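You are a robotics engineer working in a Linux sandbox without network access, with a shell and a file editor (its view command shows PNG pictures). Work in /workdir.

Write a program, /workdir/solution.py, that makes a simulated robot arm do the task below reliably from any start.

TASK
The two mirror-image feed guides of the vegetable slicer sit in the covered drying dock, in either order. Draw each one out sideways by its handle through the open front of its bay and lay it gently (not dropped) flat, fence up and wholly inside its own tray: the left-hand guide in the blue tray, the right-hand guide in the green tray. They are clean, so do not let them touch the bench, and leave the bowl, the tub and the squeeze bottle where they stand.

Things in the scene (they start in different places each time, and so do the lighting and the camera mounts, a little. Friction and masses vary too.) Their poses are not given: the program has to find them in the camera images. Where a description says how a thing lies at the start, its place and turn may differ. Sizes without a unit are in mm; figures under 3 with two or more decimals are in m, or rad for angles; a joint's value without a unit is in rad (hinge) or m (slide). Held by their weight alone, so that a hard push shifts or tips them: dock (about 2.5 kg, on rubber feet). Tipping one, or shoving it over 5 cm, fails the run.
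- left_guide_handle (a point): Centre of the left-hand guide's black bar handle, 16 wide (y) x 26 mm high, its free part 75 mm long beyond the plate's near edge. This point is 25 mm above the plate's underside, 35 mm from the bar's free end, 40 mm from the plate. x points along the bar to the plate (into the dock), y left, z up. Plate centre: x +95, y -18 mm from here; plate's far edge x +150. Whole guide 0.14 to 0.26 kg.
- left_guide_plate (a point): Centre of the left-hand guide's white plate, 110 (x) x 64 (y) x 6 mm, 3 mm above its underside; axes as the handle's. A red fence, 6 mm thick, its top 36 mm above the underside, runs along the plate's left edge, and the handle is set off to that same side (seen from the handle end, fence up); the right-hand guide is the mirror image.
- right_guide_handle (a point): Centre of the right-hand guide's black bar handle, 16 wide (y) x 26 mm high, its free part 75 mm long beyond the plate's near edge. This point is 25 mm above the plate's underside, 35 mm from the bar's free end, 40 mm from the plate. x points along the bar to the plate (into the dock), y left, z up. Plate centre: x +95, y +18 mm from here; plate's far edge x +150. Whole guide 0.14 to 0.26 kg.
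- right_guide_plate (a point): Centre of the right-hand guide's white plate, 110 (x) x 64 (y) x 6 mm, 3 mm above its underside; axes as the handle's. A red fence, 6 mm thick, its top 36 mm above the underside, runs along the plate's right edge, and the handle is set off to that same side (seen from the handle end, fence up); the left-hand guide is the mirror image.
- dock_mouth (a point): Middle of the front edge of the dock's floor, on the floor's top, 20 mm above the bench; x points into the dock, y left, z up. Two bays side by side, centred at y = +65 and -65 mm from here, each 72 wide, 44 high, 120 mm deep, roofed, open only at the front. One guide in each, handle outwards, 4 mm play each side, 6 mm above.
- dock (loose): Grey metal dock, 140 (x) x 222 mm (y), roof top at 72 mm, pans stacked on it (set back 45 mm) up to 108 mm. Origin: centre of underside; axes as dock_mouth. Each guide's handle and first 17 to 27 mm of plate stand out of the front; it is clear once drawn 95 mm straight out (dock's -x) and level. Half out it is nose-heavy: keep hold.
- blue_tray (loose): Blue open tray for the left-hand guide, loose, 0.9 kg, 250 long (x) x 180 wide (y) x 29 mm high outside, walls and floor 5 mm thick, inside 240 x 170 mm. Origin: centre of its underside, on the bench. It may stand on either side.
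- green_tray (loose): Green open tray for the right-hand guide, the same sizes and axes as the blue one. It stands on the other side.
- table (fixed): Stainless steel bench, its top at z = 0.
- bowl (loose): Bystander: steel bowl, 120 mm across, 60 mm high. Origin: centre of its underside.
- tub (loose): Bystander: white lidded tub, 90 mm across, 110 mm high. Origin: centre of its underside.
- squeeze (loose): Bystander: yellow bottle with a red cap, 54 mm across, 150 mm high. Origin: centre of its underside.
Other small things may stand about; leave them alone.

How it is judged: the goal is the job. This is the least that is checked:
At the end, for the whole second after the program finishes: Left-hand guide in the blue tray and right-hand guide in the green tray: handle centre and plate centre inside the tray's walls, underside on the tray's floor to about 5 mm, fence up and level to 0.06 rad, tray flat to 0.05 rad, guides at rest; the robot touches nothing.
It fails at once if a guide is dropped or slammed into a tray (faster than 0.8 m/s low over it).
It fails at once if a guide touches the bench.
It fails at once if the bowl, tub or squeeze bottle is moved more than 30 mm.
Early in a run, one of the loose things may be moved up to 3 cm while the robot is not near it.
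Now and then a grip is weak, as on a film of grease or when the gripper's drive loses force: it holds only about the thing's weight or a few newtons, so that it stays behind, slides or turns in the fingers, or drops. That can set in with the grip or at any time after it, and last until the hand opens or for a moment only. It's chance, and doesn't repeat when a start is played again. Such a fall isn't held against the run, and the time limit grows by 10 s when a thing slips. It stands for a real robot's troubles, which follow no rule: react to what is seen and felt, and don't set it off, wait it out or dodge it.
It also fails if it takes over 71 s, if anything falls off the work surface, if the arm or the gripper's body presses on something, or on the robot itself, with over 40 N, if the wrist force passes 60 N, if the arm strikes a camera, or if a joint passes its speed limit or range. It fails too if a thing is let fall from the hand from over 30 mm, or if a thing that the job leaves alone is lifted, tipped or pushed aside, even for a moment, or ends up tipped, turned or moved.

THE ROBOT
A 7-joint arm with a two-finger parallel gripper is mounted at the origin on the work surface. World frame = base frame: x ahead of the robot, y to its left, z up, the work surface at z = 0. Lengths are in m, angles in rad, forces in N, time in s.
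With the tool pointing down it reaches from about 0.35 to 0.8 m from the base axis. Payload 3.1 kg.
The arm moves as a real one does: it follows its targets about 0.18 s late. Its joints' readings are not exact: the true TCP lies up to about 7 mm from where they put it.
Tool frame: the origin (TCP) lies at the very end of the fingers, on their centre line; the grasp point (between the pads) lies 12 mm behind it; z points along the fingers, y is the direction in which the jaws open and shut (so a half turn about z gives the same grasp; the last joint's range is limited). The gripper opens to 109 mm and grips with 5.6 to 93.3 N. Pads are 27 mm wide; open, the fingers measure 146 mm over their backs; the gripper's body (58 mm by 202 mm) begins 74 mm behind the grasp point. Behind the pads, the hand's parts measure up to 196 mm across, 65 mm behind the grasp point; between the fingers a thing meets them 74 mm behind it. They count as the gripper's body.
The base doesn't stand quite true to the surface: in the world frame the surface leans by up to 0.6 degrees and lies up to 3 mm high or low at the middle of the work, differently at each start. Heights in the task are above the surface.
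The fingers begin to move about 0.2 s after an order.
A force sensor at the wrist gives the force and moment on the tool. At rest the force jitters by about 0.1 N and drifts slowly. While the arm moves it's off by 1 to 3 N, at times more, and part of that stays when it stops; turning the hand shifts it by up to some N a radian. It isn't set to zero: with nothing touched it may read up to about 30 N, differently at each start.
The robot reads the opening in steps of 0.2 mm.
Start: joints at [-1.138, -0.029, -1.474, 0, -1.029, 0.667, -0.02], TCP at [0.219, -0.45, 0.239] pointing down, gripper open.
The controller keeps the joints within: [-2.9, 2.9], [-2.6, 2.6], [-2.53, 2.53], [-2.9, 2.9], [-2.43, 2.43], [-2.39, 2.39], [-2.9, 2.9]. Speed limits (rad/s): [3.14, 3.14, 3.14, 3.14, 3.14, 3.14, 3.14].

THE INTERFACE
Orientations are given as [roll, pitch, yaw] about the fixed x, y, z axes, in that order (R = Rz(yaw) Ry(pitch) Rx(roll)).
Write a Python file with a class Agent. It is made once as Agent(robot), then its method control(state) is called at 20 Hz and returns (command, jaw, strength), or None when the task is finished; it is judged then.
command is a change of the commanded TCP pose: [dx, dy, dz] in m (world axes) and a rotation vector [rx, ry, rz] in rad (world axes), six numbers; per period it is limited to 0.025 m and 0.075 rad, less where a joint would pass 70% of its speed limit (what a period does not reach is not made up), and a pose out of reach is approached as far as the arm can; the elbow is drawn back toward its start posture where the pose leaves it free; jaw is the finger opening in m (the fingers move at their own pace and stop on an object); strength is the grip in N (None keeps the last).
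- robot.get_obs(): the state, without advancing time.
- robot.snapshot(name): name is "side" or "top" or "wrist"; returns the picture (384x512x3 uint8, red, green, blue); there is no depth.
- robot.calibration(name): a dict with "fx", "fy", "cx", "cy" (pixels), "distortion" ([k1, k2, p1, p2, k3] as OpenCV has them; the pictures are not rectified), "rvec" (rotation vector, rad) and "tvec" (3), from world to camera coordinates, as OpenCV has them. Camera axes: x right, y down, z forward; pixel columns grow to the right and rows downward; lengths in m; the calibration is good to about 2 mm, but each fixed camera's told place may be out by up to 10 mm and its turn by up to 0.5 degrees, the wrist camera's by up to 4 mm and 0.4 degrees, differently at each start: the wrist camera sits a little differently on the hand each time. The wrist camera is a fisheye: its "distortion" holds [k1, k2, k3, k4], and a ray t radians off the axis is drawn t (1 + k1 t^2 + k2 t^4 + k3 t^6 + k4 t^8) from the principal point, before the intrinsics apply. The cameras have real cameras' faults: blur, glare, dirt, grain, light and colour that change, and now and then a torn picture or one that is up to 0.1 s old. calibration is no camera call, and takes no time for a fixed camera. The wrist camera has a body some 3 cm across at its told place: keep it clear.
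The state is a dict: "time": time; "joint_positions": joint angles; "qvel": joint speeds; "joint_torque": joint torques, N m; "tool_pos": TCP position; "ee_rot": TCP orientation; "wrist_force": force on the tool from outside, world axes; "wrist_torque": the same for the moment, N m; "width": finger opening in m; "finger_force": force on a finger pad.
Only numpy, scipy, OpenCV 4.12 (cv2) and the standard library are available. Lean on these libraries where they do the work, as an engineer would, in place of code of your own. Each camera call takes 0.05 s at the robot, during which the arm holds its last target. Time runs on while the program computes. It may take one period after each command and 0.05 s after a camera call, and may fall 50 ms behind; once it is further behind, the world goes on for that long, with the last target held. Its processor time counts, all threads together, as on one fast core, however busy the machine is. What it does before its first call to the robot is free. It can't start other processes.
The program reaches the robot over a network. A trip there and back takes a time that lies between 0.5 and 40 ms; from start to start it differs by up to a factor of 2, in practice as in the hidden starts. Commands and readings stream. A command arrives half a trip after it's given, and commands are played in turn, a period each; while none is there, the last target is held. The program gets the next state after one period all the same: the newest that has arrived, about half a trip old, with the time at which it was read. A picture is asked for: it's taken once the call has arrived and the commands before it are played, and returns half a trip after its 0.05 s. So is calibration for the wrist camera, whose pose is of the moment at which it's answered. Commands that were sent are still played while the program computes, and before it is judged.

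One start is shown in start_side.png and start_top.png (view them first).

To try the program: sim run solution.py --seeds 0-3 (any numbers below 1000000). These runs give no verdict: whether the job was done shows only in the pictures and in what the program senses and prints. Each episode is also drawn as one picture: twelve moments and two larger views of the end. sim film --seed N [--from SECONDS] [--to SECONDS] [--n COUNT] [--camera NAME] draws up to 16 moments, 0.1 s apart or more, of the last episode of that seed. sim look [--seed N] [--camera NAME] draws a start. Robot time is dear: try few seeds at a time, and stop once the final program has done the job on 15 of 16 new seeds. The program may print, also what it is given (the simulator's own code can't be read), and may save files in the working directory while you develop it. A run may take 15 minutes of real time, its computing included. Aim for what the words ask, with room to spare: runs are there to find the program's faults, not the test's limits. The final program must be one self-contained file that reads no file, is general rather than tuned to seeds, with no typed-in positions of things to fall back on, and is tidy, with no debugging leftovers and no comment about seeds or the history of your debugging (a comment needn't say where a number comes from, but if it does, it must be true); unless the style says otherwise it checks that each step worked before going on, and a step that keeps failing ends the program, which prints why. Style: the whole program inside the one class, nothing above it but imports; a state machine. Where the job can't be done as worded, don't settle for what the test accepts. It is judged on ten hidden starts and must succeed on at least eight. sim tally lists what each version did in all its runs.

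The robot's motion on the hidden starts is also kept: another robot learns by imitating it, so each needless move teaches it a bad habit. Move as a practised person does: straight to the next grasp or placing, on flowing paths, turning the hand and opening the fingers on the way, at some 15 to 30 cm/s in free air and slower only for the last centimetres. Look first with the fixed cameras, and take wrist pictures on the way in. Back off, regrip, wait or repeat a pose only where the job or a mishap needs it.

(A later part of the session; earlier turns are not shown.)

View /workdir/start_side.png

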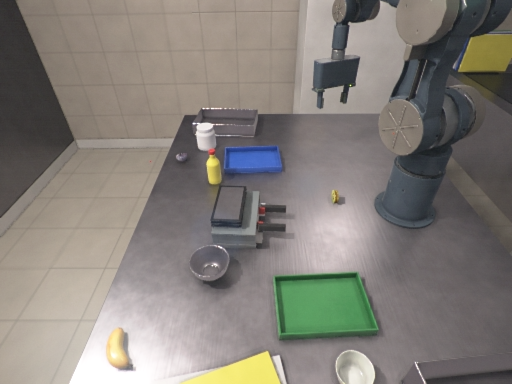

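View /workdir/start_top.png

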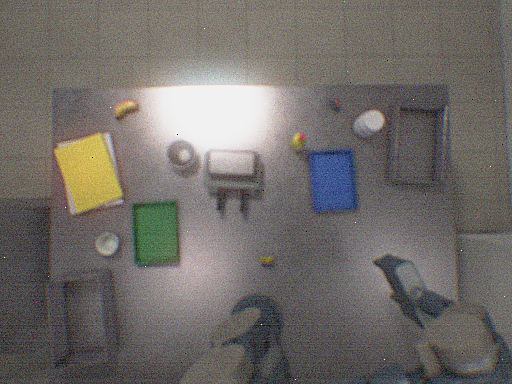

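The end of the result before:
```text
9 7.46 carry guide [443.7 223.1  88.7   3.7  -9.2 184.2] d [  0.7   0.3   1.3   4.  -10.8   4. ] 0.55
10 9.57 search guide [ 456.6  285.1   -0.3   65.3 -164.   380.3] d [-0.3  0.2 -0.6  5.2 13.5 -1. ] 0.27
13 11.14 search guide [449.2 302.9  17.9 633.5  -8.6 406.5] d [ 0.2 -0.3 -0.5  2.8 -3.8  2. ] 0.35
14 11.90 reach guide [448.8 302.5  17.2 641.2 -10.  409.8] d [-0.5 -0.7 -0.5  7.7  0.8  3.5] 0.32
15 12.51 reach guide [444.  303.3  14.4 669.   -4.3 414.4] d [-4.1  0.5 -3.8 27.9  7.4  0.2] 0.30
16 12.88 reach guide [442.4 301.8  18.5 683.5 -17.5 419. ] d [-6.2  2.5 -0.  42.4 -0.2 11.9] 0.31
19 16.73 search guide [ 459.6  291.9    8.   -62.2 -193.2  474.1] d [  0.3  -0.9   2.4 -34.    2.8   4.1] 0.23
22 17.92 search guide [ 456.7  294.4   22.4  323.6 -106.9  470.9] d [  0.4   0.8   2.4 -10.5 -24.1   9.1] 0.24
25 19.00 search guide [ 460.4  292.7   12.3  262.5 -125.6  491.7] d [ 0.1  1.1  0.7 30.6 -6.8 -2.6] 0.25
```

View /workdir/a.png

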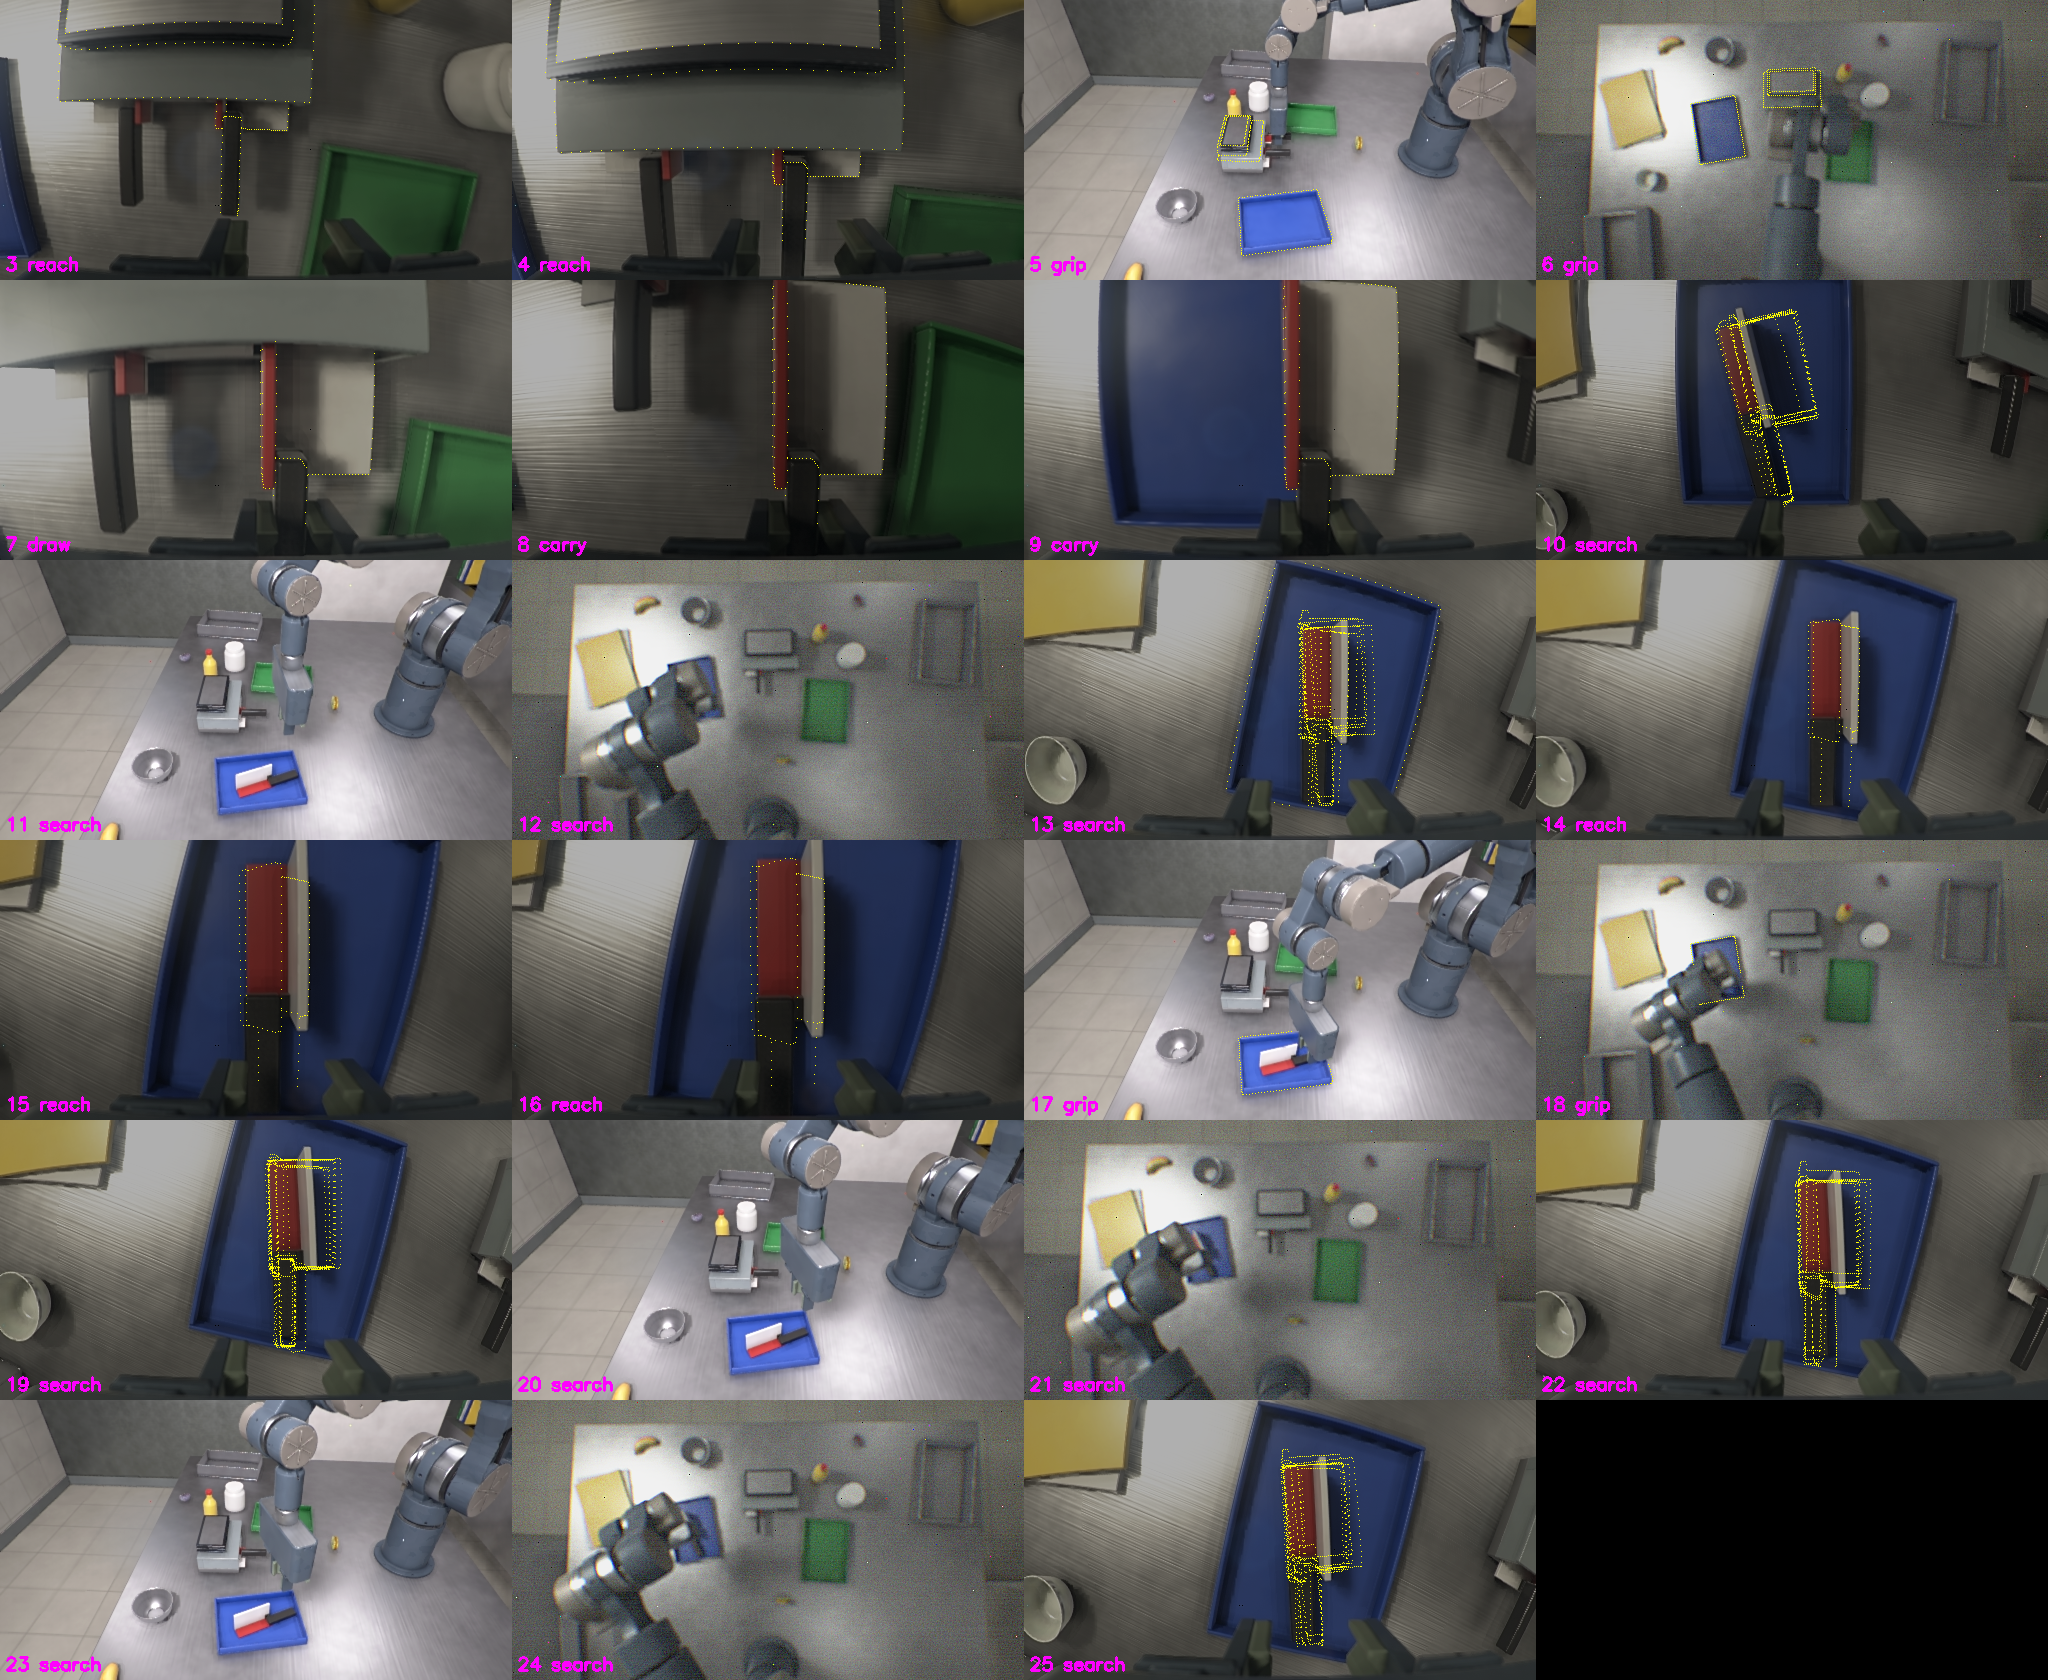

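```bash
cd /workdir; python3 - <<'E'
from ed import S
s=S()
s.rep("""            if self.locate_loose(view):
""","""            if self.locate_loose(view):
                if guide.pose[2, 2] < 0.5:
                    return self.mishap("it lies on its side", self.topple)
""")
s.rep("it is nowhere to be seen lying fence up","it is nowhere to be seen, or lies upside down")
s.rep("    def next_job(self):",'''    def topple(self):
        """Tip a guide that lies on its fence back onto its plate, with a push near the plate's top."""
        pose, side = self.guide.pose, self.guide.side
        beside, beyond = self.apply(pose, [(0.085, -0.034 * side, 0.034), (0.085, -0.034 * side, -0.025)])
        self.jaw = 0.0
        self.plan([([beside + 0.08 * self.UP, beside + 0.03 * self.UP], self.FAST, self.grasp_pose()),
                   ([beside], self.SLOW, None), ([beyond], 0.05, None)])
        self.rest_force = self.state["wrist_force"]
        for command in itertools.chain(self.follow(), self.settle()):
            yield command
            if np.linalg.norm(self.push()) > 8:
                yield from self.back_off()
                break
        return self.search

    def next_job(self):''')
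s.rep("""        if max(self.nose_depth(rough)""","""        guesses += [rough @ self.frame((0, -aside * guide.side, 0.016), (-guide.side * np.pi / 2, 0, 0))
                    for aside in (0.003, 0.017)]
        if max(self.nose_depth(rough)""")
s.rep("flat, propped on a rim, or partly in its bay. Says if it did.","flat, propped up, on its side or partly in its bay. Says if it did.")
s.rep("Find a guide that lies anyhow: flat","Find a guide that lies flat")
s.rep("""        if score > self.GOOD_FIT:
            guide.pose, guide.docked = pose, self.nose_depth(pose) > 0.004
        return score > self.GOOD_FIT""","""        if score > self.CLEAR_FIT:
            guide.pose, guide.docked = pose, self.nose_depth(pose) > 0.004
        return score > self.CLEAR_FIT""")
s.rep("# the same for things that the arm may hide","# the same after a wide search")
s.meth('sight_dock','''
    def sight_dock(self, view, guess):
        """Update the dock's pose, and with it those of the guides in it. Says whether it was seen."""
        guess, span = self.on_bench(guess), (0.045, 0.045, 0.015, 0, 0, 0.15)
        pose, score = self.fit(view, self.loaded_dock_shape(self.order), guess, span)
        if score < 0.35 and all(guide.docked and not guide.mishaps for guide in self.guides):
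            other, other_score = self.fit(view, self.loaded_dock_shape(-self.order), guess, span)
            if other_score > max(score + 0.08, 0.35):
                pose = other
                self.swap_bays()
        pose, score = self.fit(view, self.empty_dock, pose, (0.006, 0.003, 0.001, 0, 0, 0.02))
        if score < self.GOOD_FIT:
            return False
        for guide in self.guides:
            if guide.docked:
                guide.pose = pose @ np.linalg.inv(self.dock) @ guide.pose
        self.dock = pose
        return True

    def swap_bays(self):
        """The guides sit the other way round: keep to the same bay, which holds the other one."""
        self.order = -self.order
        self.guide = next(guide for guide in self.guides if guide is not self.guide)
        for guide in self.guides:
            guide.pose = self.dock @ self.seat(guide.side, self.order)
''')
s.rep("def loaded_dock_shape(self)","def loaded_dock_shape(self, order)")
s.rep("shift = self.seat(guide.side, self.order)","shift = self.seat(guide.side, order)")
s.meth('aim_at_handle','''
    def aim_at_handle(self):
        """Take a wrist picture and steer the path's end onto the handle. Says whether it was seen."""
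        view, span = self.wrist_view(), (0.012, 0.008, 0.006, 0.05, 0.03, 0.05)
        if self.nose_depth(self.guide.pose) > self.FLAT_DEPTH:
            if not self.sight_dock(view, self.dock):
                return False
            span = (0.009, 0.006, 0, 0, 0, 0.04)
        guide = self.guide
        pose, score = self.fit(view, guide.shape, guide.pose, span, [(self.empty_dock, self.dock)])
        if score > self.GOOD_FIT:
            guide.pose = pose
        self.aim(self.grasp_pose())
        return score > self.GOOD_FIT
''')
s.rep("if self.nose_depth(pose) > 0.075:       # this far in, it lies flat on the bay's floor","if self.nose_depth(pose) > self.FLAT_DEPTH:")
s.rep("    TRAY_INSIDE =","    FLAT_DEPTH = 0.070      # with its nose this far in, a guide lies flat on the bay's floor\n    TRAY_INSIDE =")
s.save()
E
bash go.sh h 2 i1.txt; sed -n 1,440p solution.py
```

```bash
cd /workdir; sed -n 440,860p solution.py
```

```text
seed 2: ran (29.81 s, 1.62 s of it while the program computed)
  peaks (forces smoothed over 0.04 s; joint_speed as a share of its limit): {'wrist_N': 5.68, 'joint_speed': 0.21}
  printed:
    Recovering, left-hand guide: the grip lost its force
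    Recovering, left-hand guide: it lies on its side
    Recovering, left-hand guide: it lies on its side
    Recovering, left-hand guide: it lies on its side
    Recovering, left-hand guide: it lies on its side
    Stopping, left-hand guide: it lies on its side
    d/rh_477.pkl survey@0.0 reach@0.5 grip@4.1 draw@4.6 carry@5.6 [drop@7.1] recover@7.5 set_down@8.0 search@8.0 topple@9.5 search@12.4 topple@14.2 search@17.1 topple@18.9 search@21.8 topple@23.6 search@26.4
seed 2 drawn, picture: /workdir/pics/film_47_2.png
1 run
import itertools
from types import SimpleNamespace

import cv2
import numpy as np
from scipy.interpolate import BPoly, make_interp_spline
from scipy.spatial.transform import Rotation, Slerp
from scipy.stats import qmc


class Agent:
    """Moves the two feed guides from the drying dock to their trays.

    The state machine runs  survey -> (reach -> grip -> draw -> carry -> lower -> release) x 2
    -> leave,  and goes through  recover  and  search  after a mishap. Each state is a generator
    that yields one command per period and returns the next state, or None at the end.
    """

    PERIOD = 0.05
    UP = np.array([0.0, 0.0, 1.0])

    # Tints: how a thing's log colour differs from that of its surroundings.
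    DARK, LIGHT, EITHER = (-1 / 3,) * 3, (1 / 3,) * 3, (0, 0, 0)
    RED, GREEN, BLUE = (1, -0.5, -0.5), (-0.5, 1, -0.5), (-0.7, -0.3, 1)
    CLEAR_EDGE = 0.04       # contrast per pixel that counts as half an edge
    GOOD_FIT = 0.30         # lowest outline score that is trusted
    CLEAR_FIT = 0.40        # the same after a wide search
    CELL = 0.005            # pitch of the bench grid
    WRIST_ROWS = 250        # the gripper's body fills the wrist picture below this row
    SHUTTER_LEAD = 0.05     # a picture is this much older than the state that follows it

    START_TCP = (0.219, -0.45, 0.239)
    GRASP = np.array([[-1, 0, 0, 0.016], [0, 1, 0, 0], [0, 0, -1, 0.014], [0, 0, 0, 1.0]])  # tool in guide
    PADS = np.array([0, 0, -0.012])                     # grasp point in the tool frame
    HELD_SPAN = (0.012, 0.002, 0.006, 0.01, 0.1, 0.015)
    # How a loose guide may lie, flat or propped on an edge: height, roll, pitch.
    LIES = ((0.003, 0, 0), (0.022, 0, 0.15), (0.002, 0, -0.2), (0.015, 0.35, 0), (0.015, -0.35, 0))
    GUIDE_NOSE = 0.150      # the plate's far edge, from the handle point
    FLAT_DEPTH = 0.070      # with its nose this far in, a guide lies flat on the bay's floor
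    TRAY_INSIDE = (0.120, 0.085)    # half sizes
    JAW_OPEN = 0.044
    GRIP_FORCE, PIVOT_FORCE = 80.0, 12.0
    FAST, SLOW, DRAW, TOUCH = 0.27, 0.08, 0.11, 0.012   # speeds
    ACCELERATION, TURN_RATE = 0.6, 1.0
    MAX_MISHAPS = 5         # per guide

    def __init__(self, robot):
        self.robot = robot
        cv2.setNumThreads(1)
        self.scatter = 2 * qmc.Sobol(6, scramble=False).random(2048) - 1
        xs, ys = self.CELL * np.arange(40, 180), self.CELL * np.arange(-130, 130)
        self.grid = np.stack(np.broadcast_arrays(xs[:, None], ys, 0.0), axis=-1)
        self.empty_dock = self.dock_shape()
        self.hand_shape = self.box_shape([((-0.035, 0.035), (-0.105, 0.105), (-0.21, -0.07), self.EITHER),
                                          ((-0.045, 0.045), (-0.045, 0.045), (-0.55, -0.21), self.EITHER)], 1)
        self.guides = [self.make_guide("left-hand", 1, 2, self.BLUE),
                       self.make_guide("right-hand", -1, 1, self.GREEN)]
        self.guide = None           # the guide being worked on
        self.held = None            # its pose in the tool frame
        self.slips = 0              # how often the present grip has given trouble
        self.dock = self.order = self.tall_things = None
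        self.mount = self.wrist_lens = None
        self.state = self.target = self.path = None
        self.rest_force = self.rest_torque = self.squeeze = None    # readings that changes are felt against
        self.camera_shift = {"side": np.zeros(3), "top": np.zeros(3)}
        self.jaw, self.strength = 0.109, self.GRIP_FORCE
        self.machine = self.run()

    def make_guide(self, name, side, channel, tint):
        tray_shape = self.box_shape([((-0.125, 0.125), (-0.090, 0.090), (0, 0.029), tint)], 0.008)
        corners = list(itertools.product((0.040, self.GUIDE_NOSE), (-0.050 * side, 0.014 * side), [0]))
        return SimpleNamespace(
            name=name, side=side, shape=self.guide_shape(side), corners=np.array([*corners, (-0.035, 0, 0.012)]),
            pose=None, docked=True, placed=False, mishaps=0,
            tray=SimpleNamespace(shape=tray_shape, channel=channel, pose=None))

    def control(self, state):
        self.state = state
        return next(self.machine, None)

    def run(self):
        step = self.survey
        while step is not None:
            step = yield from step()

    def mishap(self, reason, remedy):
        """The state that deals with a failed step, or None once it has failed too often."""
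        self.guide.mishaps += 1
        give_up = self.guide.mishaps > self.MAX_MISHAPS
        print(f"{'Stopping' if give_up else 'Recovering'}, {self.guide.name} guide: {reason}")
        return None if give_up else remedy

    # ------------------------------------------------------------------ states

    def survey(self):
        """Find the things with the fixed cameras and true up the wrist camera on the fingertips."""
        for _ in range(3):
            views = self.fixed_views()
            self.dock, merit, self.order = self.scan_for_dock(views)
            merits = [merit]
            for guide in self.guides:
                guide.pose = self.dock @ self.seat(guide.side, self.order)
                guide.tray.pose, merit = self.scan_for_tray(views, guide.tray.channel)
                merits.append(merit)
            if min(merits) > 0.2 and self.calibrate_wrist():
                self.tall_things = [(self.scan_for_tub(views), 0.045), (self.scan_for_bottle(views), 0.027)]
                self.target = self.frame(self.START_TCP, self.UP * self.heading(self.tool_pose()))
                self.target = self.target @ self.frame(turn=(np.pi, 0, 0))
                self.guide = min(itertools.permutations(self.guides), key=self.tour_length)[0]
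                return self.reach
            yield np.zeros(6), self.jaw, None
        print("Stopping: the cameras do not show the dock, both trays and the fingers")
        return None

    def reach(self):
        """Swing over to the handle and down around it, aiming with the wrist camera on the way."""
        grasp = self.grasp_pose()
        start, end = self.target[:3, 3], grasp[:3, 3]
        arch = min(0.12, 0.5 * np.linalg.norm((end - start)[:2]))
        swing = [end + (0.06 + arch) * self.UP, end + 0.06 * self.UP]
        legs = []
        if start[2] < 0.08:
            legs = [([start + 0.04 * self.UP], self.FAST, None)]
            swing.insert(0, start + (0.07 + arch) * self.UP)
        self.plan([*legs, (swing, self.FAST, grasp), ([end], self.SLOW, None)])
        self.jaw = self.JAW_OPEN

        yield from self.follow(until=0.125)
        self.aim_at_handle()
        yield from self.follow(until=0.045)
        for _ in range(4):
            if self.aim_at_handle() and self.aim_error() < 0.010:
                break
            yield from self.pause(6)
        else:
            return self.mishap("its handle is not where expected", self.search)

        self.rest_force = self.state["wrist_force"]
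        for command in self.follow():
            yield command
            if np.linalg.norm(self.push()) > 10:
                yield from self.back_off()
                return self.mishap("the fingers met something on the way down", self.search)
        return self.grip

    def grip(self):
        """Close on the handle. Meanwhile look at the tray again, for it may have been moved."""
        self.jaw, self.strength = 0.0, self.GRIP_FORCE
        yield from self.pause(1)
        free = [self.state]
        self.refresh_tray()
        for _ in range(20):
            width = self.state["width"]
            if width > 0.022:
                free.append(self.state)
            yield from self.pause(1)
            if self.state["finger_force"] > 0.5 * self.GRIP_FORCE and abs(self.state["width"] - width) < 0.0003:
                break
        self.rest_force = np.mean([state["wrist_force"] for state in free], axis=0)
        self.rest_torque = np.mean([state["wrist_torque"] for state in free], axis=0)
        self.squeeze, self.slips = self.state["finger_force"], 0
        if not 0.012 < self.state["width"] < 0.020:
            return self.mishap("the fingers missed its handle", self.search)
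        if self.squeeze < 0.5 * self.GRIP_FORCE:
            yield from self.let_go()
            return self.mishap("the fingers closed without force", self.grip)
        bar = self.frame((self.GRASP[0, 3], 0, 0.025))
        pitch = -np.arcsin(self.guide.pose[2, 0]) if abs(self.guide.pose[2, 0]) > 0.08 else 0
        self.held = np.linalg.inv(self.GRASP) @ bar @ self.frame(turn=(0, pitch, 0)) @ np.linalg.inv(bar)
        return self.draw if self.guide.docked else self.lift

    def draw(self):
        """Draw the guide out, giving way to the bay's walls. Check the grip while the bay still helps."""
        legs, attitude = self.draw_legs()
        self.plan_carry(legs, attitude)
        out, upright = self.path.leg_ends[1], attitude[2, 2] < -0.999
        moments, checked = [], False
        for command in self.follow(until=self.path.length - out):
            yield command
            push = self.push()
            for axis in self.dock[:3, 1:3].T:
                self.path.aim[:3] += 5e-5 * axis * (push @ axis - np.clip(push @ axis, -5, 5))
            moments.append((self.state["wrist_torque"] - self.rest_torque) @ self.dock[:3, 1])
            trouble = self.felt_trouble()
            if not (trouble or checked) and self.path.done > out - 0.035:
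                checked = True
                if upright and len(moments) > 10 and max(moments[-4:]) < 0.02:
                    trouble = "the grip does not lift its nose"
                elif not self.held_view():
                    trouble = "it stays behind in the fingers"
            if trouble:
                yield from self.back_off()
                return self.mishap(trouble, self.recover)
        return self.carry

    def lift(self):
        """Set off for the tray with a guide that is held outside the dock."""
        self.rest_force, self.squeeze = self.state["wrist_force"], self.state["finger_force"]
        self.strength = self.GRIP_FORCE
        self.plan_carry([self.rising_leg(0.045 - self.clearance())], self.target)
        if not (yield from self.rise()):
            return self.mishap("it does not come up freely", self.set_down)
        return self.carry

    def carry(self):
        """Arc over to the tray, watching the guide in the fingers and then the tray below."""
        arc_start = self.path.length - self.path.leg_ends[-3] - 0.01
        looks = [arc_start, 0.11, 0.045] if arc_start > 0.15 else [0.11, 0.045]
        twists, view = [], None
        for command in self.follow(until=0.033):
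            yield command
            self.guide.docked &= self.nose_depth(self.tool_pose() @ self.held) > 0
            twists.append(self.state["wrist_torque"][2])
            trouble = self.felt_trouble()
            if abs(twists[-1] - np.median(twists[-7:])) > 0.17:
                trouble = "its nose caught on something"
            if trouble:
                yield from self.back_off()
                return self.mishap(trouble, self.recover)
            if view and len(looks) < 2:
                if not self.sight_tray(view, view.tool @ self.held) and looks:
                    self.refresh_tray(["side"])
                    self.sight_tray(view, view.tool @ self.held)
                self.aim(self.landing(self.tray_spot())[0])
                view = None
            elif looks and self.remaining() < looks[0]:
                looks.pop(0)
                view = self.held_view()
                if not view:
                    yield from self.back_off()
                    return self.mishap("it moved in the fingers", self.recover)
        return self.lower

    def lower(self):
        """Lower the guide until the tray's floor takes its weight."""
        spot = self.tray_spot()
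        _, flat = self.landing(spot)
        touched = yield from self.lay_down(spot)
        if not self.holding():
            return self.mishap("it left the fingers", self.search)
        if not touched:
            return self.mishap("the tray's floor was not felt", self.search)
        if self.target[2, 3] > flat[2, 3] + 0.015:
            self.refresh_tray()
            self.relocate_held()
            return self.mishap("it came down on the tray's rim", self.lift)
        self.held = np.linalg.inv(flat) @ spot
        return self.release

    def release(self):
        """Let go, and check that the guide lies flat and wholly inside its tray."""
        guide = self.guide
        yield from self.let_go()
        for _ in range(2):
            view = self.wrist_view()
            guide.pose, score = self.fit(view, guide.shape, guide.pose, (0.008, 0.008, 0.006, 0.05, 0.05, 0.05))
            self.sight_tray(view, guide.pose)
            guide.placed = score > self.GOOD_FIT and self.lies_in_tray()
            if guide.placed:
                break
        else:
            return self.mishap("it does not lie flat inside its tray", self.search)
        return self.next_job()

    def leave(self):
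        """Lift the hand clear of the last guide."""
        self.plan([([self.target[:3, 3] + 0.07 * self.UP], self.FAST, None)])
        yield from self.follow()
        yield from self.pause(3)
        print("Both guides lie in their trays")
        return None

    def recover(self):
        """The grip is in doubt. Return the guide to its bay, or raise it clear and go on if it stays put."""
        self.slips += 1
        if self.guide.docked:
            yield from self.settle()
            self.guide.docked = self.nose_depth(self.target @ self.held) > 0.002
        if not self.holding():
            return self.search
        if self.guide.docked:
            return self.slide_back
        over_tray = self.over_tray()
        if not over_tray:
            self.plan([self.rising_leg(self.dock[2, 3] + 0.11 - self.target[2, 3])])
            if not (yield from self.rise()):
                return self.set_down
        yield from self.settle()
        seen = self.holding() and self.relocate_held()
        yield from self.pause(1)
        if seen and not over_tray and self.slips < 3 and self.clearance() > 0.008 and self.held_view():
            self.refresh_tray()
            return self.lift
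        return self.set_down

    def slide_back(self):
        """Push the guide back until its bay carries it, open the hand and take the handle afresh."""
        guide = self.guide
        self.relocate_held()
        if (self.target @ self.held)[2, 0] > 0.08:      # tipped nose-up, it would wedge
            return self.search
        seat = self.dock @ self.seat(guide.side, self.order)
        drawn, aside = self.offset(seat, self.target @ self.held)[:2]
        _, back = self.landing(seat @ self.frame((max(drawn, -0.003), aside, 0.002)))
        self.plan([([back[:3, 3]], self.SLOW, back)])
        self.rest_force = self.state["wrist_force"]
        for command in itertools.chain(self.follow(), self.pause(1)):
            yield command
            if self.push() @ self.dock[:3, 0] < -5:
                yield from self.back_off()
                return self.search
        yield from self.let_go()
        guide.pose, score = self.best_guide_fit(self.wrist_view(), [seat], (0.015, 0.005, 0.002, 0, 0, 0.03))
        if score < self.GOOD_FIT:
            return self.search
        grasp = self.grasp_pose()
        self.plan([([grasp[:3, 3]], self.SLOW, grasp)])
        yield from self.follow()
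        return self.grip

    def set_down(self):
        """The grip cannot hold the guide up: ease it down rather than let it fall, in its tray if over it."""
        if not self.holding():
            return self.search
        if self.over_tray():
            touch, _ = self.landing(self.tray_spot())
            self.plan([([touch[:3, 3]], self.SLOW, touch)])
            return self.lower
        spot = self.on_bench(self.target @ self.held @ self.frame((self.GUIDE_NOSE, 0, 0)))
        spot = spot @ self.frame((-self.GUIDE_NOSE, 0, self.dock[2, 3]))
        self.plan([([self.landing(spot)[0][:3, 3]], self.SLOW, None)])
        yield from self.lay_down(spot)
        return self.search

    def search(self):
        """Open the hand, rise over the guide and find how it lies now."""
        guide = self.guide
        yield from self.let_go()
        for attempt in range(3):
            if attempt:
                guide.pose = self.scan_for_guide(self.fixed_views())
            at_dock = self.nose_depth(guide.pose) > -0.04
            mouth = self.dock @ self.seat(guide.side, self.order) @ self.frame((-0.04, 0, 0))
            above = self.on_bench(mouth if at_dock else guide.pose) @ self.GRASP
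            above[2, 3] = 0.19
            self.plan([([np.r_[self.target[:2, 3], 0.18], above[:3, 3]], self.FAST, above)])
            yield from self.follow()
            yield from self.settle()
            view = self.wrist_view()
            if at_dock and not self.sight_dock(view, self.dock):
                self.sight_dock(view, self.scan_for_dock(self.fixed_views())[0])
            if self.locate_loose(view):
                if guide.pose[2, 2] < 0.5:
                    return self.mishap("it lies on its side", self.topple)
                self.sight_tray(view, guide.pose)
                guide.placed = self.lies_in_tray()
                return self.next_job() if guide.placed else self.reach
        print(f"Stopping, {guide.name} guide: it is nowhere to be seen, or lies upside down")
        return None

    def topple(self):
        """Tip a guide that lies on its fence back onto its plate, with a push near the plate's top."""
        pose, side = self.guide.pose, self.guide.side
        beside, beyond = self.apply(pose, [(0.085, -0.034 * side, 0.034), (0.085, -0.034 * side, -0.025)])
        self.jaw = 0.0
        self.plan([([beside + 0.08 * self.UP, beside + 0.03 * self.UP], self.FAST, self.grasp_pose()),
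                   ([beside], self.SLOW, None), ([beyond], 0.05, None)])
        self.rest_force = self.state["wrist_force"]
        for command in itertools.chain(self.follow(), self.settle()):
            yield command
            if np.linalg.norm(self.push()) > 8:
                yield from self.back_off()
                break
        return self.search

    def next_job(self):
        self.guide = next((guide for guide in self.guides if not guide.placed), None)
        return self.reach if self.guide else self.leave

    # ------------------------------------------------------------------ sensing

    def holding(self):
        return self.state["width"] > 0.008

    def push(self):
        return self.state["wrist_force"] - self.rest_force

    def felt_trouble(self):
        """What the fingers and the wrist say is wrong with the carried guide, if anything."""
        if not self.holding():
            return "it left the fingers"
        if self.state["finger_force"] < 0.4 * self.squeeze:
            return "the grip lost its force"
        if np.linalg.norm(self.push()) > 15:
            return "it ran against something"
        return None

    def calibrate_wrist(self):
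        """Shift the wrist camera's told place so that the fingertips appear where they are."""
        self.wrist_lens = lens = self.robot.calibration("wrist")
        self.mount = np.linalg.inv(self.frame(lens["tvec"], lens["rvec"]) @ self.tool_pose(self.robot.get_obs()))
        view = self.wrist_view()
        fingers, _ = view.screens.pop()
        fingers.boxes, view.rows = [], self.WRIST_ROWS + 12
        seen, score = self.fit(view, fingers, view.tool, (0.007, 0.007, 0.005, 0, 0, 0))
        self.mount = np.linalg.inv(seen) @ view.pose
        return score > self.GOOD_FIT

    def sight_dock(self, view, guess):
        """Update the dock's pose, and with it those of the guides in it. Says whether it was seen."""
        guess, span = self.on_bench(guess), (0.045, 0.045, 0.015, 0, 0, 0.15)
        pose, score = self.fit(view, self.loaded_dock_shape(self.order), guess, span)
        if score < 0.35 and all(guide.docked and not guide.mishaps for guide in self.guides):
            other, other_score = self.fit(view, self.loaded_dock_shape(-self.order), guess, span)
            if other_score > max(score + 0.08, 0.35):
                pose = other
                self.swap_bays()
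        pose, score = self.fit(view, self.empty_dock, pose, (0.006, 0.003, 0.001, 0, 0, 0.02))
        if score < self.GOOD_FIT:
            return False
        for guide in self.guides:
            if guide.docked:
                guide.pose = pose @ np.linalg.inv(self.dock) @ guide.pose
        self.dock = pose
        return True

    def swap_bays(self):
        """The guides sit the other way round: keep to the same bay, which holds the other one."""
        self.order = -self.order
        self.guide = next(guide for guide in self.guides if guide is not self.guide)
        for guide in self.guides:
            guide.pose = self.dock @ self.seat(guide.side, self.order)

    def aim_at_handle(self):
        """Take a wrist picture and steer the path's end onto the handle. Says whether it was seen."""
        view, span = self.wrist_view(), (0.012, 0.008, 0.006, 0.05, 0.03, 0.05)
        if self.nose_depth(self.guide.pose) > self.FLAT_DEPTH:
            if not self.sight_dock(view, self.dock):
                return False
            span = (0.009, 0.006, 0, 0, 0, 0.04)
```

```text
            span = (0.009, 0.006, 0, 0, 0, 0.04)
        guide = self.guide
        pose, score = self.fit(view, guide.shape, guide.pose, span, [(self.empty_dock, self.dock)])
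        if score > self.GOOD_FIT:
            guide.pose = pose
        self.aim(self.grasp_pose())
        return score > self.GOOD_FIT

    def refresh_tray(self, cameras=("side", "top")):
        """Locate the tray with the fixed cameras that see it past the arm.

        Each camera is first shifted, once, to agree with the wrist camera about the dock.
        """
        tray = self.guide.tray
        fits, screens = [], [(self.hand_shape, self.tool_pose())]
        for name, view in zip(cameras, self.fixed_views(cameras)):
            if not self.camera_shift[name].any():
                dock = self.on_bench(self.dock)
                seen, score = self.fit(view, self.empty_dock, dock, (0.025, 0.035, 0, 0, 0, 0.02))
                if score > self.CLEAR_FIT:
                    self.camera_shift[name] = (dock - seen)[:3, 3]
            view.pose[:3, 3] += self.camera_shift[name]
            fits.append(self.fit(view, tray.shape, self.on_bench(tray.pose), (0.05, 0.05, 0, 0, 0, 0.2), screens))
        pose, score = max(fits, key=lambda result: result[1])
        if score > self.CLEAR_FIT:
            tray.pose = pose
        tray.pose[2, 3] = self.dock[2, 3]

    def sight_tray(self, view, guide_pose):
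        """Update the tray's pose from a wrist picture: lengthwise only if an end shows. Says if one did."""
        tray, screens = self.guide.tray, [(self.guide.shape, guide_pose), (self.empty_dock, self.dock)]
        pose, score = self.fit(view, tray.shape, tray.pose, (0.03, 0.04, 0.007, 0, 0, 0.17), screens)
        if score < self.CLEAR_FIT:
            return False
        rows = self.visible_outline(view, tray.shape, pose, screens)
        ends = rows[np.abs(rows[:, 1, 1]) > 0.5, 0]
        end_shows = len(ends) >= 5
        if end_shows:
            inside, outside = (np.median(self.purity_at(view, self.apply(pose, ends * (stretch, 1, 1)), tray.channel))
                               for stretch in (0.97, 1.03))
            end_shows = outside < 0.5 * inside
        change = self.offset(tray.pose, pose) * (end_shows, 1, 0.7, 1, 1, 1)
        tray.pose = tray.pose @ self.frame(change[:3], change[3:])
        return end_shows

    def best_guide_fit(self, view, guesses, span, search=True):
        """The best of several fits of the guide. A fit only counts as far as its fence lies on red."""
        shape, screens, results = self.guide.shape, [(self.empty_dock, self.dock)], []
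        for guess in guesses:
            pose, score = self.fit(view, shape, guess, span, screens, search)
            rows = self.visible_outline(view, shape, pose, screens)
            fence = rows[np.all(rows[:, 4] == self.RED, axis=1), 0]
            fence[:, 1:] = 0.0105 * self.guide.side, 0.035
            red = np.mean(self.purity_at(view, self.apply(pose, fence), 0) > 0.06) if len(fence) else 0
            results.append((pose, score * min(1, 2 * red)))
        return max(results, key=lambda result: result[1])

    def swung(self, held, angle):
        """A pose in the fingers, turned nose-down about the pads."""
        return self.frame(self.PADS, (0, angle, 0)) @ self.frame(-self.PADS) @ held

    def held_view(self):
        """A wrist view that shows the guide sitting in the fingers as it did, or None after two tries."""
        for _ in range(2):
            view = self.wrist_view()
            pose, score = self.best_guide_fit(view, [view.tool @ self.held], self.HELD_SPAN)
            rival = 0
            if not self.guide.docked:
                drooped = [view.tool @ self.swung(self.held, angle) for angle in (0.18, 0.3, 0.43, 0.57, 0.75)]
                _, rival = self.best_guide_fit(view, drooped, (0.004, 0.002, 0.004, 0.01, 0.02, 0.015), search=False)
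            change = self.offset(view.tool @ self.held, pose)
            if score > max(rival - 0.03, 0.7 * self.GOOD_FIT) and abs(change[0]) < 0.006 and -0.12 < change[4] < 0.07:
                return view
        return None

    def relocate_held(self):
        """Find the guide after it has slid or swung in the fingers. Says whether it was seen."""
        view = self.wrist_view()
        guesses = [view.tool @ self.swung(np.linalg.inv(self.GRASP), angle) @ self.frame((slide, 0, 0))
                   for angle in np.arange(-0.16, 0.1 if self.guide.docked else 1.4, 0.16) for slide in (0, 0.03)]
        pose, _ = self.best_guide_fit(view, guesses, (0.022, 0.003, 0.012, 0.01, 0.1, 0.015))
        pose, score = self.best_guide_fit(view, [pose], self.HELD_SPAN)
        if score > self.GOOD_FIT:
            self.held = np.linalg.inv(view.tool) @ pose
        return score > self.GOOD_FIT

    def scan_for_guide(self, views):
        """Rough pose of the guide near where it last was, from its red fence and dark handle."""
        near = np.linalg.norm((self.grid - self.guide.pose[:3, 3])[..., :2], axis=2) < 0.3
        for other in self.guides:
            if other.placed:
                fence = self.apply(np.linalg.inv(other.pose), self.grid)[..., :2] - (0.095, 0.011 * other.side)
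                near &= np.any(np.abs(fence) > (0.075, 0.035), axis=2)
        red = sum(cv2.dilate(self.purity(self.plan_view(view, 0.03), 0), np.ones((2, 2))) for view in views)
        dark = sum(self.dark_lines(view, 0.03, 13) for view in views)
        layers = [(red * near, self.rectangle(0.055, 0.002) + (0.095, 0.011 * self.guide.side), 1),
                  (dark * near, self.rectangle(0.035, 0.002), 0.5)]
        pose, _ = self.scan(layers, self.heading(self.guide.pose) + np.linspace(-1.5, 1.5, 41))
        return self.frame(self.dock[2, 3] * self.UP) @ pose

    def locate_loose(self, view):
        """Find a guide that lies flat, propped up, on its side or partly in its bay. Says if it did."""
        guide, rough = self.guide, self.scan_for_guide([view])
        guesses = [rough @ self.frame((0, 0, lift), (roll, pitch, 0)) for lift, roll, pitch in self.LIES]
        guesses += [rough @ self.frame((0, -aside * guide.side, 0.016), (-guide.side * np.pi / 2, 0, 0))
                    for aside in (0.003, 0.017)]
        if max(self.nose_depth(rough), self.nose_depth(guide.pose)) > -0.04:
            bay = self.seat(guide.side, self.order)[1, 3]
            guesses += [self.dock @ self.frame((0, bay, 0.02), (0, pitch, 0)) @ self.frame((-out, 0, 0))
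                        for out, pitch in ((0.062, 0), (0.085, -0.1), (0.11, -0.2), (0.135, -0.2))]
        best = self.best_guide_fit(view, guesses, (0.02, 0.012, 0.004, 0.04, 0.04, 0.12))
        for span in ((0.03, 0.003, 0.003, 0.02, 0.02, 0.03), (0.006, 0.006, 0.012, 0.2, 0.15, 0.03)) * 2:
            best = max(best, self.best_guide_fit(view, [best[0]], span), key=lambda result: result[1])
        pose, score = best
        if self.nose_depth(pose) > self.FLAT_DEPTH:
            pose = self.frame((self.dock[2, 3] + 0.02) * self.UP) @ self.on_bench(pose)
        if score > self.CLEAR_FIT:
            guide.pose, guide.docked = pose, self.nose_depth(pose) > 0.004
        return score > self.CLEAR_FIT

    def nose_depth(self, pose):
        """How far a guide's nose is past the dock's mouth; minus infinity if it is off to a side."""
        x, y, _ = self.apply(np.linalg.inv(self.dock) @ pose, (self.GUIDE_NOSE, -0.018 * self.guide.side, 0))
        return float(x) if abs(y) < 0.115 else -np.inf

    def clearance(self):
        """Height of the held guide's lowest corner above the bench."""
        return self.apply(self.target @ self.held, self.guide.corners)[:, 2].min() - self.dock[2, 3]

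    def over_tray(self):
        return np.all(np.abs(self.corners_in_tray(self.target @ self.held)[:4, :2]) < self.TRAY_INSIDE)

    def corners_in_tray(self, pose):
        """The plate's four corners and the handle's free end, in the tray's frame."""
        return self.apply(np.linalg.inv(self.guide.tray.pose) @ pose, self.guide.corners)

    def lies_in_tray(self):
        corners = self.corners_in_tray(self.guide.pose)
        flat = self.guide.pose[2, 2] > np.cos(0.08) and corners[:4, 2].max() < 0.020
        return bool(flat and np.all(np.abs(corners[:, :2]) < self.TRAY_INSIDE))

    # ------------------------------------------------------------------ planning

    def tour_length(self, guides):
        stops = [self.target, *(pose for guide in guides for pose in (guide.pose, guide.tray.pose))]
        return np.linalg.norm(np.diff(np.array(stops)[:, :2, 3], axis=0), axis=1).sum()

    def grasp_pose(self):
        """The tool pose, pointing straight down, that takes the handle close to the plate."""
        heading = self.heading(self.guide.pose)
        if self.guide.docked and abs(heading - self.heading(self.dock)) < 0.06:
            heading = self.heading(self.dock)
        grasp = self.frame(turn=self.UP * heading) @ self.GRASP
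        bar = self.apply(self.guide.pose, (self.GRASP[0, 3], 0, 0.025))
        grasp[:3, 3] = bar + (self.GRASP[2, 3] - 0.025) * self.UP
        return grasp

    def tray_spot(self):
        """Where the guide is to lie: on the tray's floor, with guide and hand both near the middle."""
        return self.guide.tray.pose @ self.frame((-0.0575, 0.009 * self.guide.side, 0.005))

    def landing(self, spot):
        """Two upright tool poses: with the guide's lowest corner about to touch, and with it flat."""
        flat = spot @ self.GRASP
        flat[:3, 3] = self.apply(spot @ np.linalg.inv(self.held), self.PADS) + self.PADS
        corners = self.apply(flat @ self.held, self.guide.corners)
        lowest = corners[:, 2].argmin()
        shift = self.apply(spot, self.guide.corners[lowest] * (1, 1, 0)) - corners[lowest]
        return self.frame(shift + 0.005 * self.UP) @ flat, flat

    def draw_legs(self):
        """Legs that ease the guide off the bay's floor, draw it out and curve up; and the last attitude.

        A tray's rim is higher than the bay's floor. If one is in the way, the handle end rises
        as the guide comes out, while the nose keeps its height.
        """
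        x, y = self.offset(self.dock, self.guide.pose)[:2]
        bay = self.seat(self.guide.side, self.order)[1, 3]
        y = bay + np.clip(y - bay, -0.001, 0.001)
        rims = np.vstack([self.apply(np.linalg.inv(self.dock) @ guide.tray.pose, guide.tray.shape.edges[:, 0])
                          for guide in self.guides])
        lane = np.abs(rims[:, :2] - (-0.07, y - 0.018 * self.guide.side)) < (0.08, 0.050)
        pitch = 0.13 if lane.all(axis=1).any() else 0
        from_nose = self.frame((-self.GUIDE_NOSE, 0, 0)) @ np.linalg.inv(self.held)
        eased = self.dock @ self.frame((max(x + self.GUIDE_NOSE - 0.010, 0), y, 0.0235)) @ from_nose
        out = self.dock @ self.frame((-0.010, y, 0.0235), (0, pitch, 0)) @ from_nose
        slide = np.linspace(eased[:3, 3], out[:3, 3], 5)[1:]
        slide[0, 2], slide[1:, 2] = eased[2, 3], out[2, 3]
        corner = out[:3, 3] - 0.018 * self.dock[:3, 0]
        return [([eased[:3, 3]], self.SLOW, eased), (slide, self.DRAW, out),
                ([corner, corner + 0.022 * self.UP], self.DRAW, None)], out

    def rising_leg(self, height):
        """A leg up by the given height that first backs away from the dock if the nose is close to it."""
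        start = self.target[:3, 3]
        away = start - np.clip(self.nose_depth(self.target @ self.held) + 0.025, 0, 0.04) * self.dock[:3, 0]
        return [away + 0.003 * self.UP, away + max(height, 0.006) * self.UP], 0.15, None

    def plan_carry(self, legs, attitude):
        """Follow the given legs with the straightest arc to the tray that keeps clear of things."""
        start, place = legs[-1][0][-1], self.landing(self.tray_spot())[0]
        end = place[:3, 3]
        over_start, over_end = (np.r_[point[:2], end[2] + 0.085] for point in (start, end))
        middle = 0.3 * over_start + 0.7 * over_end
        arcs = [(bow, [over_start, middle - bow * self.dock[:3, 0], over_end, end + 0.035 * self.UP])
                for bow in np.arange(0, 0.31, 0.03)]
        _, arc = min(arcs, key=lambda item: item[0] + 20 * self.crowding([start, *item[1]], attitude, place))
        self.plan([*legs, (arc, self.FAST, place), ([end], self.SLOW, None)])

    def crowding(self, controls, first, last):
        """How far the carried guide cuts into the margins round the dock, the tub and the bottle."""
        points, distances = self.curve(controls)
        turns = self.turning(first, last, distances / distances[-1]).as_matrix()
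        corners = self.guide.corners
        rim = self.apply(self.held, (corners[:, None] + corners).reshape(-1, 3) / 2)
        swept = (points[:, None] + rim @ turns.transpose(0, 2, 1)).reshape(-1, 3)
        beside = np.abs(self.apply(np.linalg.inv(self.dock), swept)[:, :2] - (0.070, 0)) - (0.070, 0.111)
        cuts = [0.020 - beside.max(axis=1).min()]
        cuts += [radius + 0.040 - np.linalg.norm((swept - centre)[:, :2], axis=1).min()
                 for centre, radius in self.tall_things]
        return np.clip(cuts, 0, None).sum()

    # ------------------------------------------------------------------ motion

    @staticmethod
    def curve(controls):
        """Points on a Bezier curve and the distance along it to each."""
        points = BPoly(np.array(controls)[:, None], [0, 1])(np.linspace(0, 1, 61))
        return points[1:], np.cumsum(np.linalg.norm(np.diff(points, axis=0), axis=1) + 1e-7)

    @staticmethod
    def turning(first, last, shares):
        """Attitudes along a leg: a smooth turn that is over by three quarters of the way."""
        shares = np.minimum(shares / 0.75, 1)
        ends = Rotation.from_matrix([first[:3, :3], last[:3, :3]])
        return Slerp([0, 1], ends)(shares ** 2 * (3 - 2 * shares))

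    def plan(self, legs):
        """Start one flowing path. A leg is (Bezier control points, speed, attitude to turn to or None)."""
        attitude = self.target
        points, distances, limits, leg_ends = [attitude[:3, 3]], [0.0], [self.FAST], []
        turns = [Rotation.from_matrix(attitude[:3, :3])]
        for controls, speed, goal in legs:
            goal = attitude if goal is None else goal
            leg, along = self.curve([points[-1], *controls])
            turns.append(self.turning(attitude, goal, along / along[-1]))
            points.extend(leg)
            distances.extend(distances[-1] + along)
            limits.extend([speed] * len(leg))
            leg_ends.append(distances[-1])
            attitude = goal
        turns, distances, limits = Rotation.concatenate(turns), np.array(distances), np.array(limits)
        angles = (turns[1:] * turns[:-1].inv()).magnitude()
        limits[1:] = np.minimum(limits[1:], self.TURN_RATE * np.diff(distances) / (angles + 1e-9))
        limits = np.minimum(limits, self.TOUCH + 8 * (distances[-1] - distances))
        braking = 2 * self.ACCELERATION * distances
        limits = np.sqrt(np.minimum.accumulate((limits ** 2 + braking)[::-1])[::-1] - braking)
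        self.path = SimpleNamespace(
            place=make_interp_spline(distances, points, k=1), limit=make_interp_spline(distances, limits, k=1),
            turn=Slerp(distances, turns), length=distances[-1], leg_ends=leg_ends,
            done=0.0, speed=0.0, trim=np.zeros(6), aim=np.zeros(6))

    def aim(self, pose):
        """Shift the rest of the path so that it ends in the given pose."""
        path = self.path
        turn = Rotation.from_matrix(pose[:3, :3]) * path.turn(path.length).inv()
        path.aim = np.r_[pose[:3, 3] - path.place(path.length), turn.as_rotvec()]

    def aim_error(self):
        return np.linalg.norm((self.path.aim - self.path.trim) * (1, 1, 0.5, 0.1, 0.1, 0.1))

    def remaining(self):
        return self.path.length - self.path.done

    def command(self):
        """The command that brings the target to the path's present point, easing in the aim."""
        path = self.path
        most = np.repeat((0.005, 0.02), 3)
        path.trim += np.clip(0.3 * (path.aim - path.trim), -most, most)
        place = path.place(path.done) + path.trim[:3]
        turn = Rotation.from_rotvec(path.trim[3:]) * path.turn(path.done)
        step = np.r_[place - self.target[:3, 3], (turn * Rotation.from_matrix(self.target[:3, :3]).inv()).as_rotvec()]
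        self.target = self.frame(place, turn.as_rotvec())
        return step, self.jaw, self.strength

    def follow(self, until=0.0):
        """Move along the path until only the given length of it is left."""
        path = self.path
        while self.remaining() > until:
            ahead = min(path.done + 0.5 * path.speed * self.PERIOD, path.length)
            path.speed = min(path.speed + self.ACCELERATION * self.PERIOD, float(path.limit(ahead)))
            path.done = min(path.done + path.speed * self.PERIOD, path.length)
            yield self.command()

    def pause(self, periods):
        self.path.speed = 0.0
        for _ in range(periods):
            yield self.command()

    def settle(self):
        """Let the arm catch up with its target."""
        for command in self.pause(10):
            yield command
            arrived = np.linalg.norm(self.state["tool_pos"] - self.target[:3, 3]) < 0.002
            if arrived and np.abs(self.state["qvel"]).max() < 0.05:
                break

    def rise(self):
        """Follow the path's first leg, unless the guide is lost or pinned down. Says whether it came."""
        moment = self.state["wrist_torque"]
        for command in self.follow(until=self.path.length - self.path.leg_ends[0]):
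            yield command
            if not self.holding() or (self.state["wrist_torque"] - moment) @ self.target[:3, 1] > 1.0:
                yield from self.back_off()
                return False
        return True

    def back_off(self, rise=0.0):
        """Take the target, which runs ahead of the arm, back to where the arm was stopped."""
        self.plan([([self.state["tool_pos"] + rise * self.UP], self.FAST, None)])
        while self.remaining() > 0:
            self.path.done = min(self.path.done + 0.015, self.path.length)
            yield self.command()

    def lay_down(self, spot):
        """Finish the path and go on down until the guide is felt to rest. Says whether it was."""
        self.rest_force = self.state["wrist_force"]
        tilted = abs((self.target @ self.held)[2, 0]) > 0.06
        moves = [self.follow(), self.swing_flat(spot) if tilted else (), self.creep(0.025)]
        for command in itertools.chain(*moves):
            yield command
            if not self.holding():
                break
            if self.push()[2] > (7 if tilted else 4):
                yield from self.back_off(0.0007)
                return True
        return False

    def swing_flat(self, spot):
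        """Stand a tilted guide on its low end and swing about that, in a light grip, until it lies flat."""
        start, end = self.target[:3, 3], self.landing(spot)[1][:3, 3] + 0.005 * self.UP
        corners = self.apply(self.target @ self.held, self.guide.corners * (1, 0, 1))
        pivot = corners[corners[:, 2].argmin()]
        first, last = start - pivot, end - pivot
        crown = pivot + (first + last) / (1 + first @ last / (first @ first)) - 0.010 * self.UP
        self.strength = self.PIVOT_FORCE
        self.plan([([crown, end], 0.06, None)])
        yield from self.follow()

    def creep(self, depth):
        for _ in range(round(depth / (self.TOUCH * self.PERIOD))):
            self.path.trim[2] -= self.TOUCH * self.PERIOD
            self.path.aim[2] -= self.TOUCH * self.PERIOD
            yield self.command()

    def let_go(self):
        if self.held is not None:
            self.guide.pose, self.held = self.tool_pose() @ self.held, None
        self.jaw = self.JAW_OPEN
        for command in self.pause(20):
            yield command
            if self.state["width"] > 0.026:
                break

    # ------------------------------------------------------------------ geometry

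    @staticmethod
    def frame(position=(0, 0, 0), turn=(0, 0, 0)):
        """4x4 pose from a position and a rotation vector."""
        pose = np.eye(4)
        pose[:3, :3] = Rotation.from_rotvec(np.array(turn, float)).as_matrix()
        pose[:3, 3] = position
        return pose

    @staticmethod
    def offset(origin, pose):
        """Position and rotation vector of a pose as seen from another."""
        step = np.linalg.inv(origin) @ pose
        return np.r_[step[:3, 3], Rotation.from_matrix(step[:3, :3]).as_rotvec()]

    @staticmethod
    def apply(pose, points):
        return np.asarray(points, float) @ pose[:3, :3].T + pose[:3, 3]

    @staticmethod
    def heading(pose):
        return np.arctan2(pose[1, 0], pose[0, 0])

    def on_bench(self, pose):
        """The pose levelled and dropped to z = 0."""
        return self.frame(pose[:3, 3] * (1, 1, 0), self.UP * self.heading(pose))

    def tool_pose(self, state=None):
        state = state or self.state
        return self.frame(state["tool_pos"], Rotation.from_euler("xyz", state["ee_rot"]).as_rotvec())

    # ------------------------------------------------------------------ shapes
    # A shape is a list of boxes and a table of points on their edges. A row of the table holds
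    # the point, the edge's direction, the normals of its two faces and the box's tint.

    @staticmethod
    def edge(start, end, normals, tint, spacing):
        start, end = np.array(start, float), np.array(end, float)
        length = np.linalg.norm(end - start)
        count = max(1, round(length / spacing))
        return [[start + (end - start) * (i + 0.5) / count, (end - start) / length, *normals, tint]
                for i in range(count)]

    def box_shape(self, parts, spacing):
        boxes, rows, axes = [], [], np.eye(3)
        for *extents, tint in parts:
            box = np.sort(np.array(extents, float), axis=1).T
            boxes.append(box)
            for k, i, j in itertools.product(range(3), (0, 1), (0, 1)):
                a, b = (k + 1) % 3, (k + 2) % 3
                ends = box.copy()
                ends[:, a], ends[:, b] = box[i, a], box[j, b]
                normals = axes[a] * (2 * i - 1), axes[b] * (2 * j - 1)
                rows += self.edge(*ends, normals, tint, np.resize(spacing, 3)[k])
        return SimpleNamespace(boxes=boxes, edges=np.array(rows))
```

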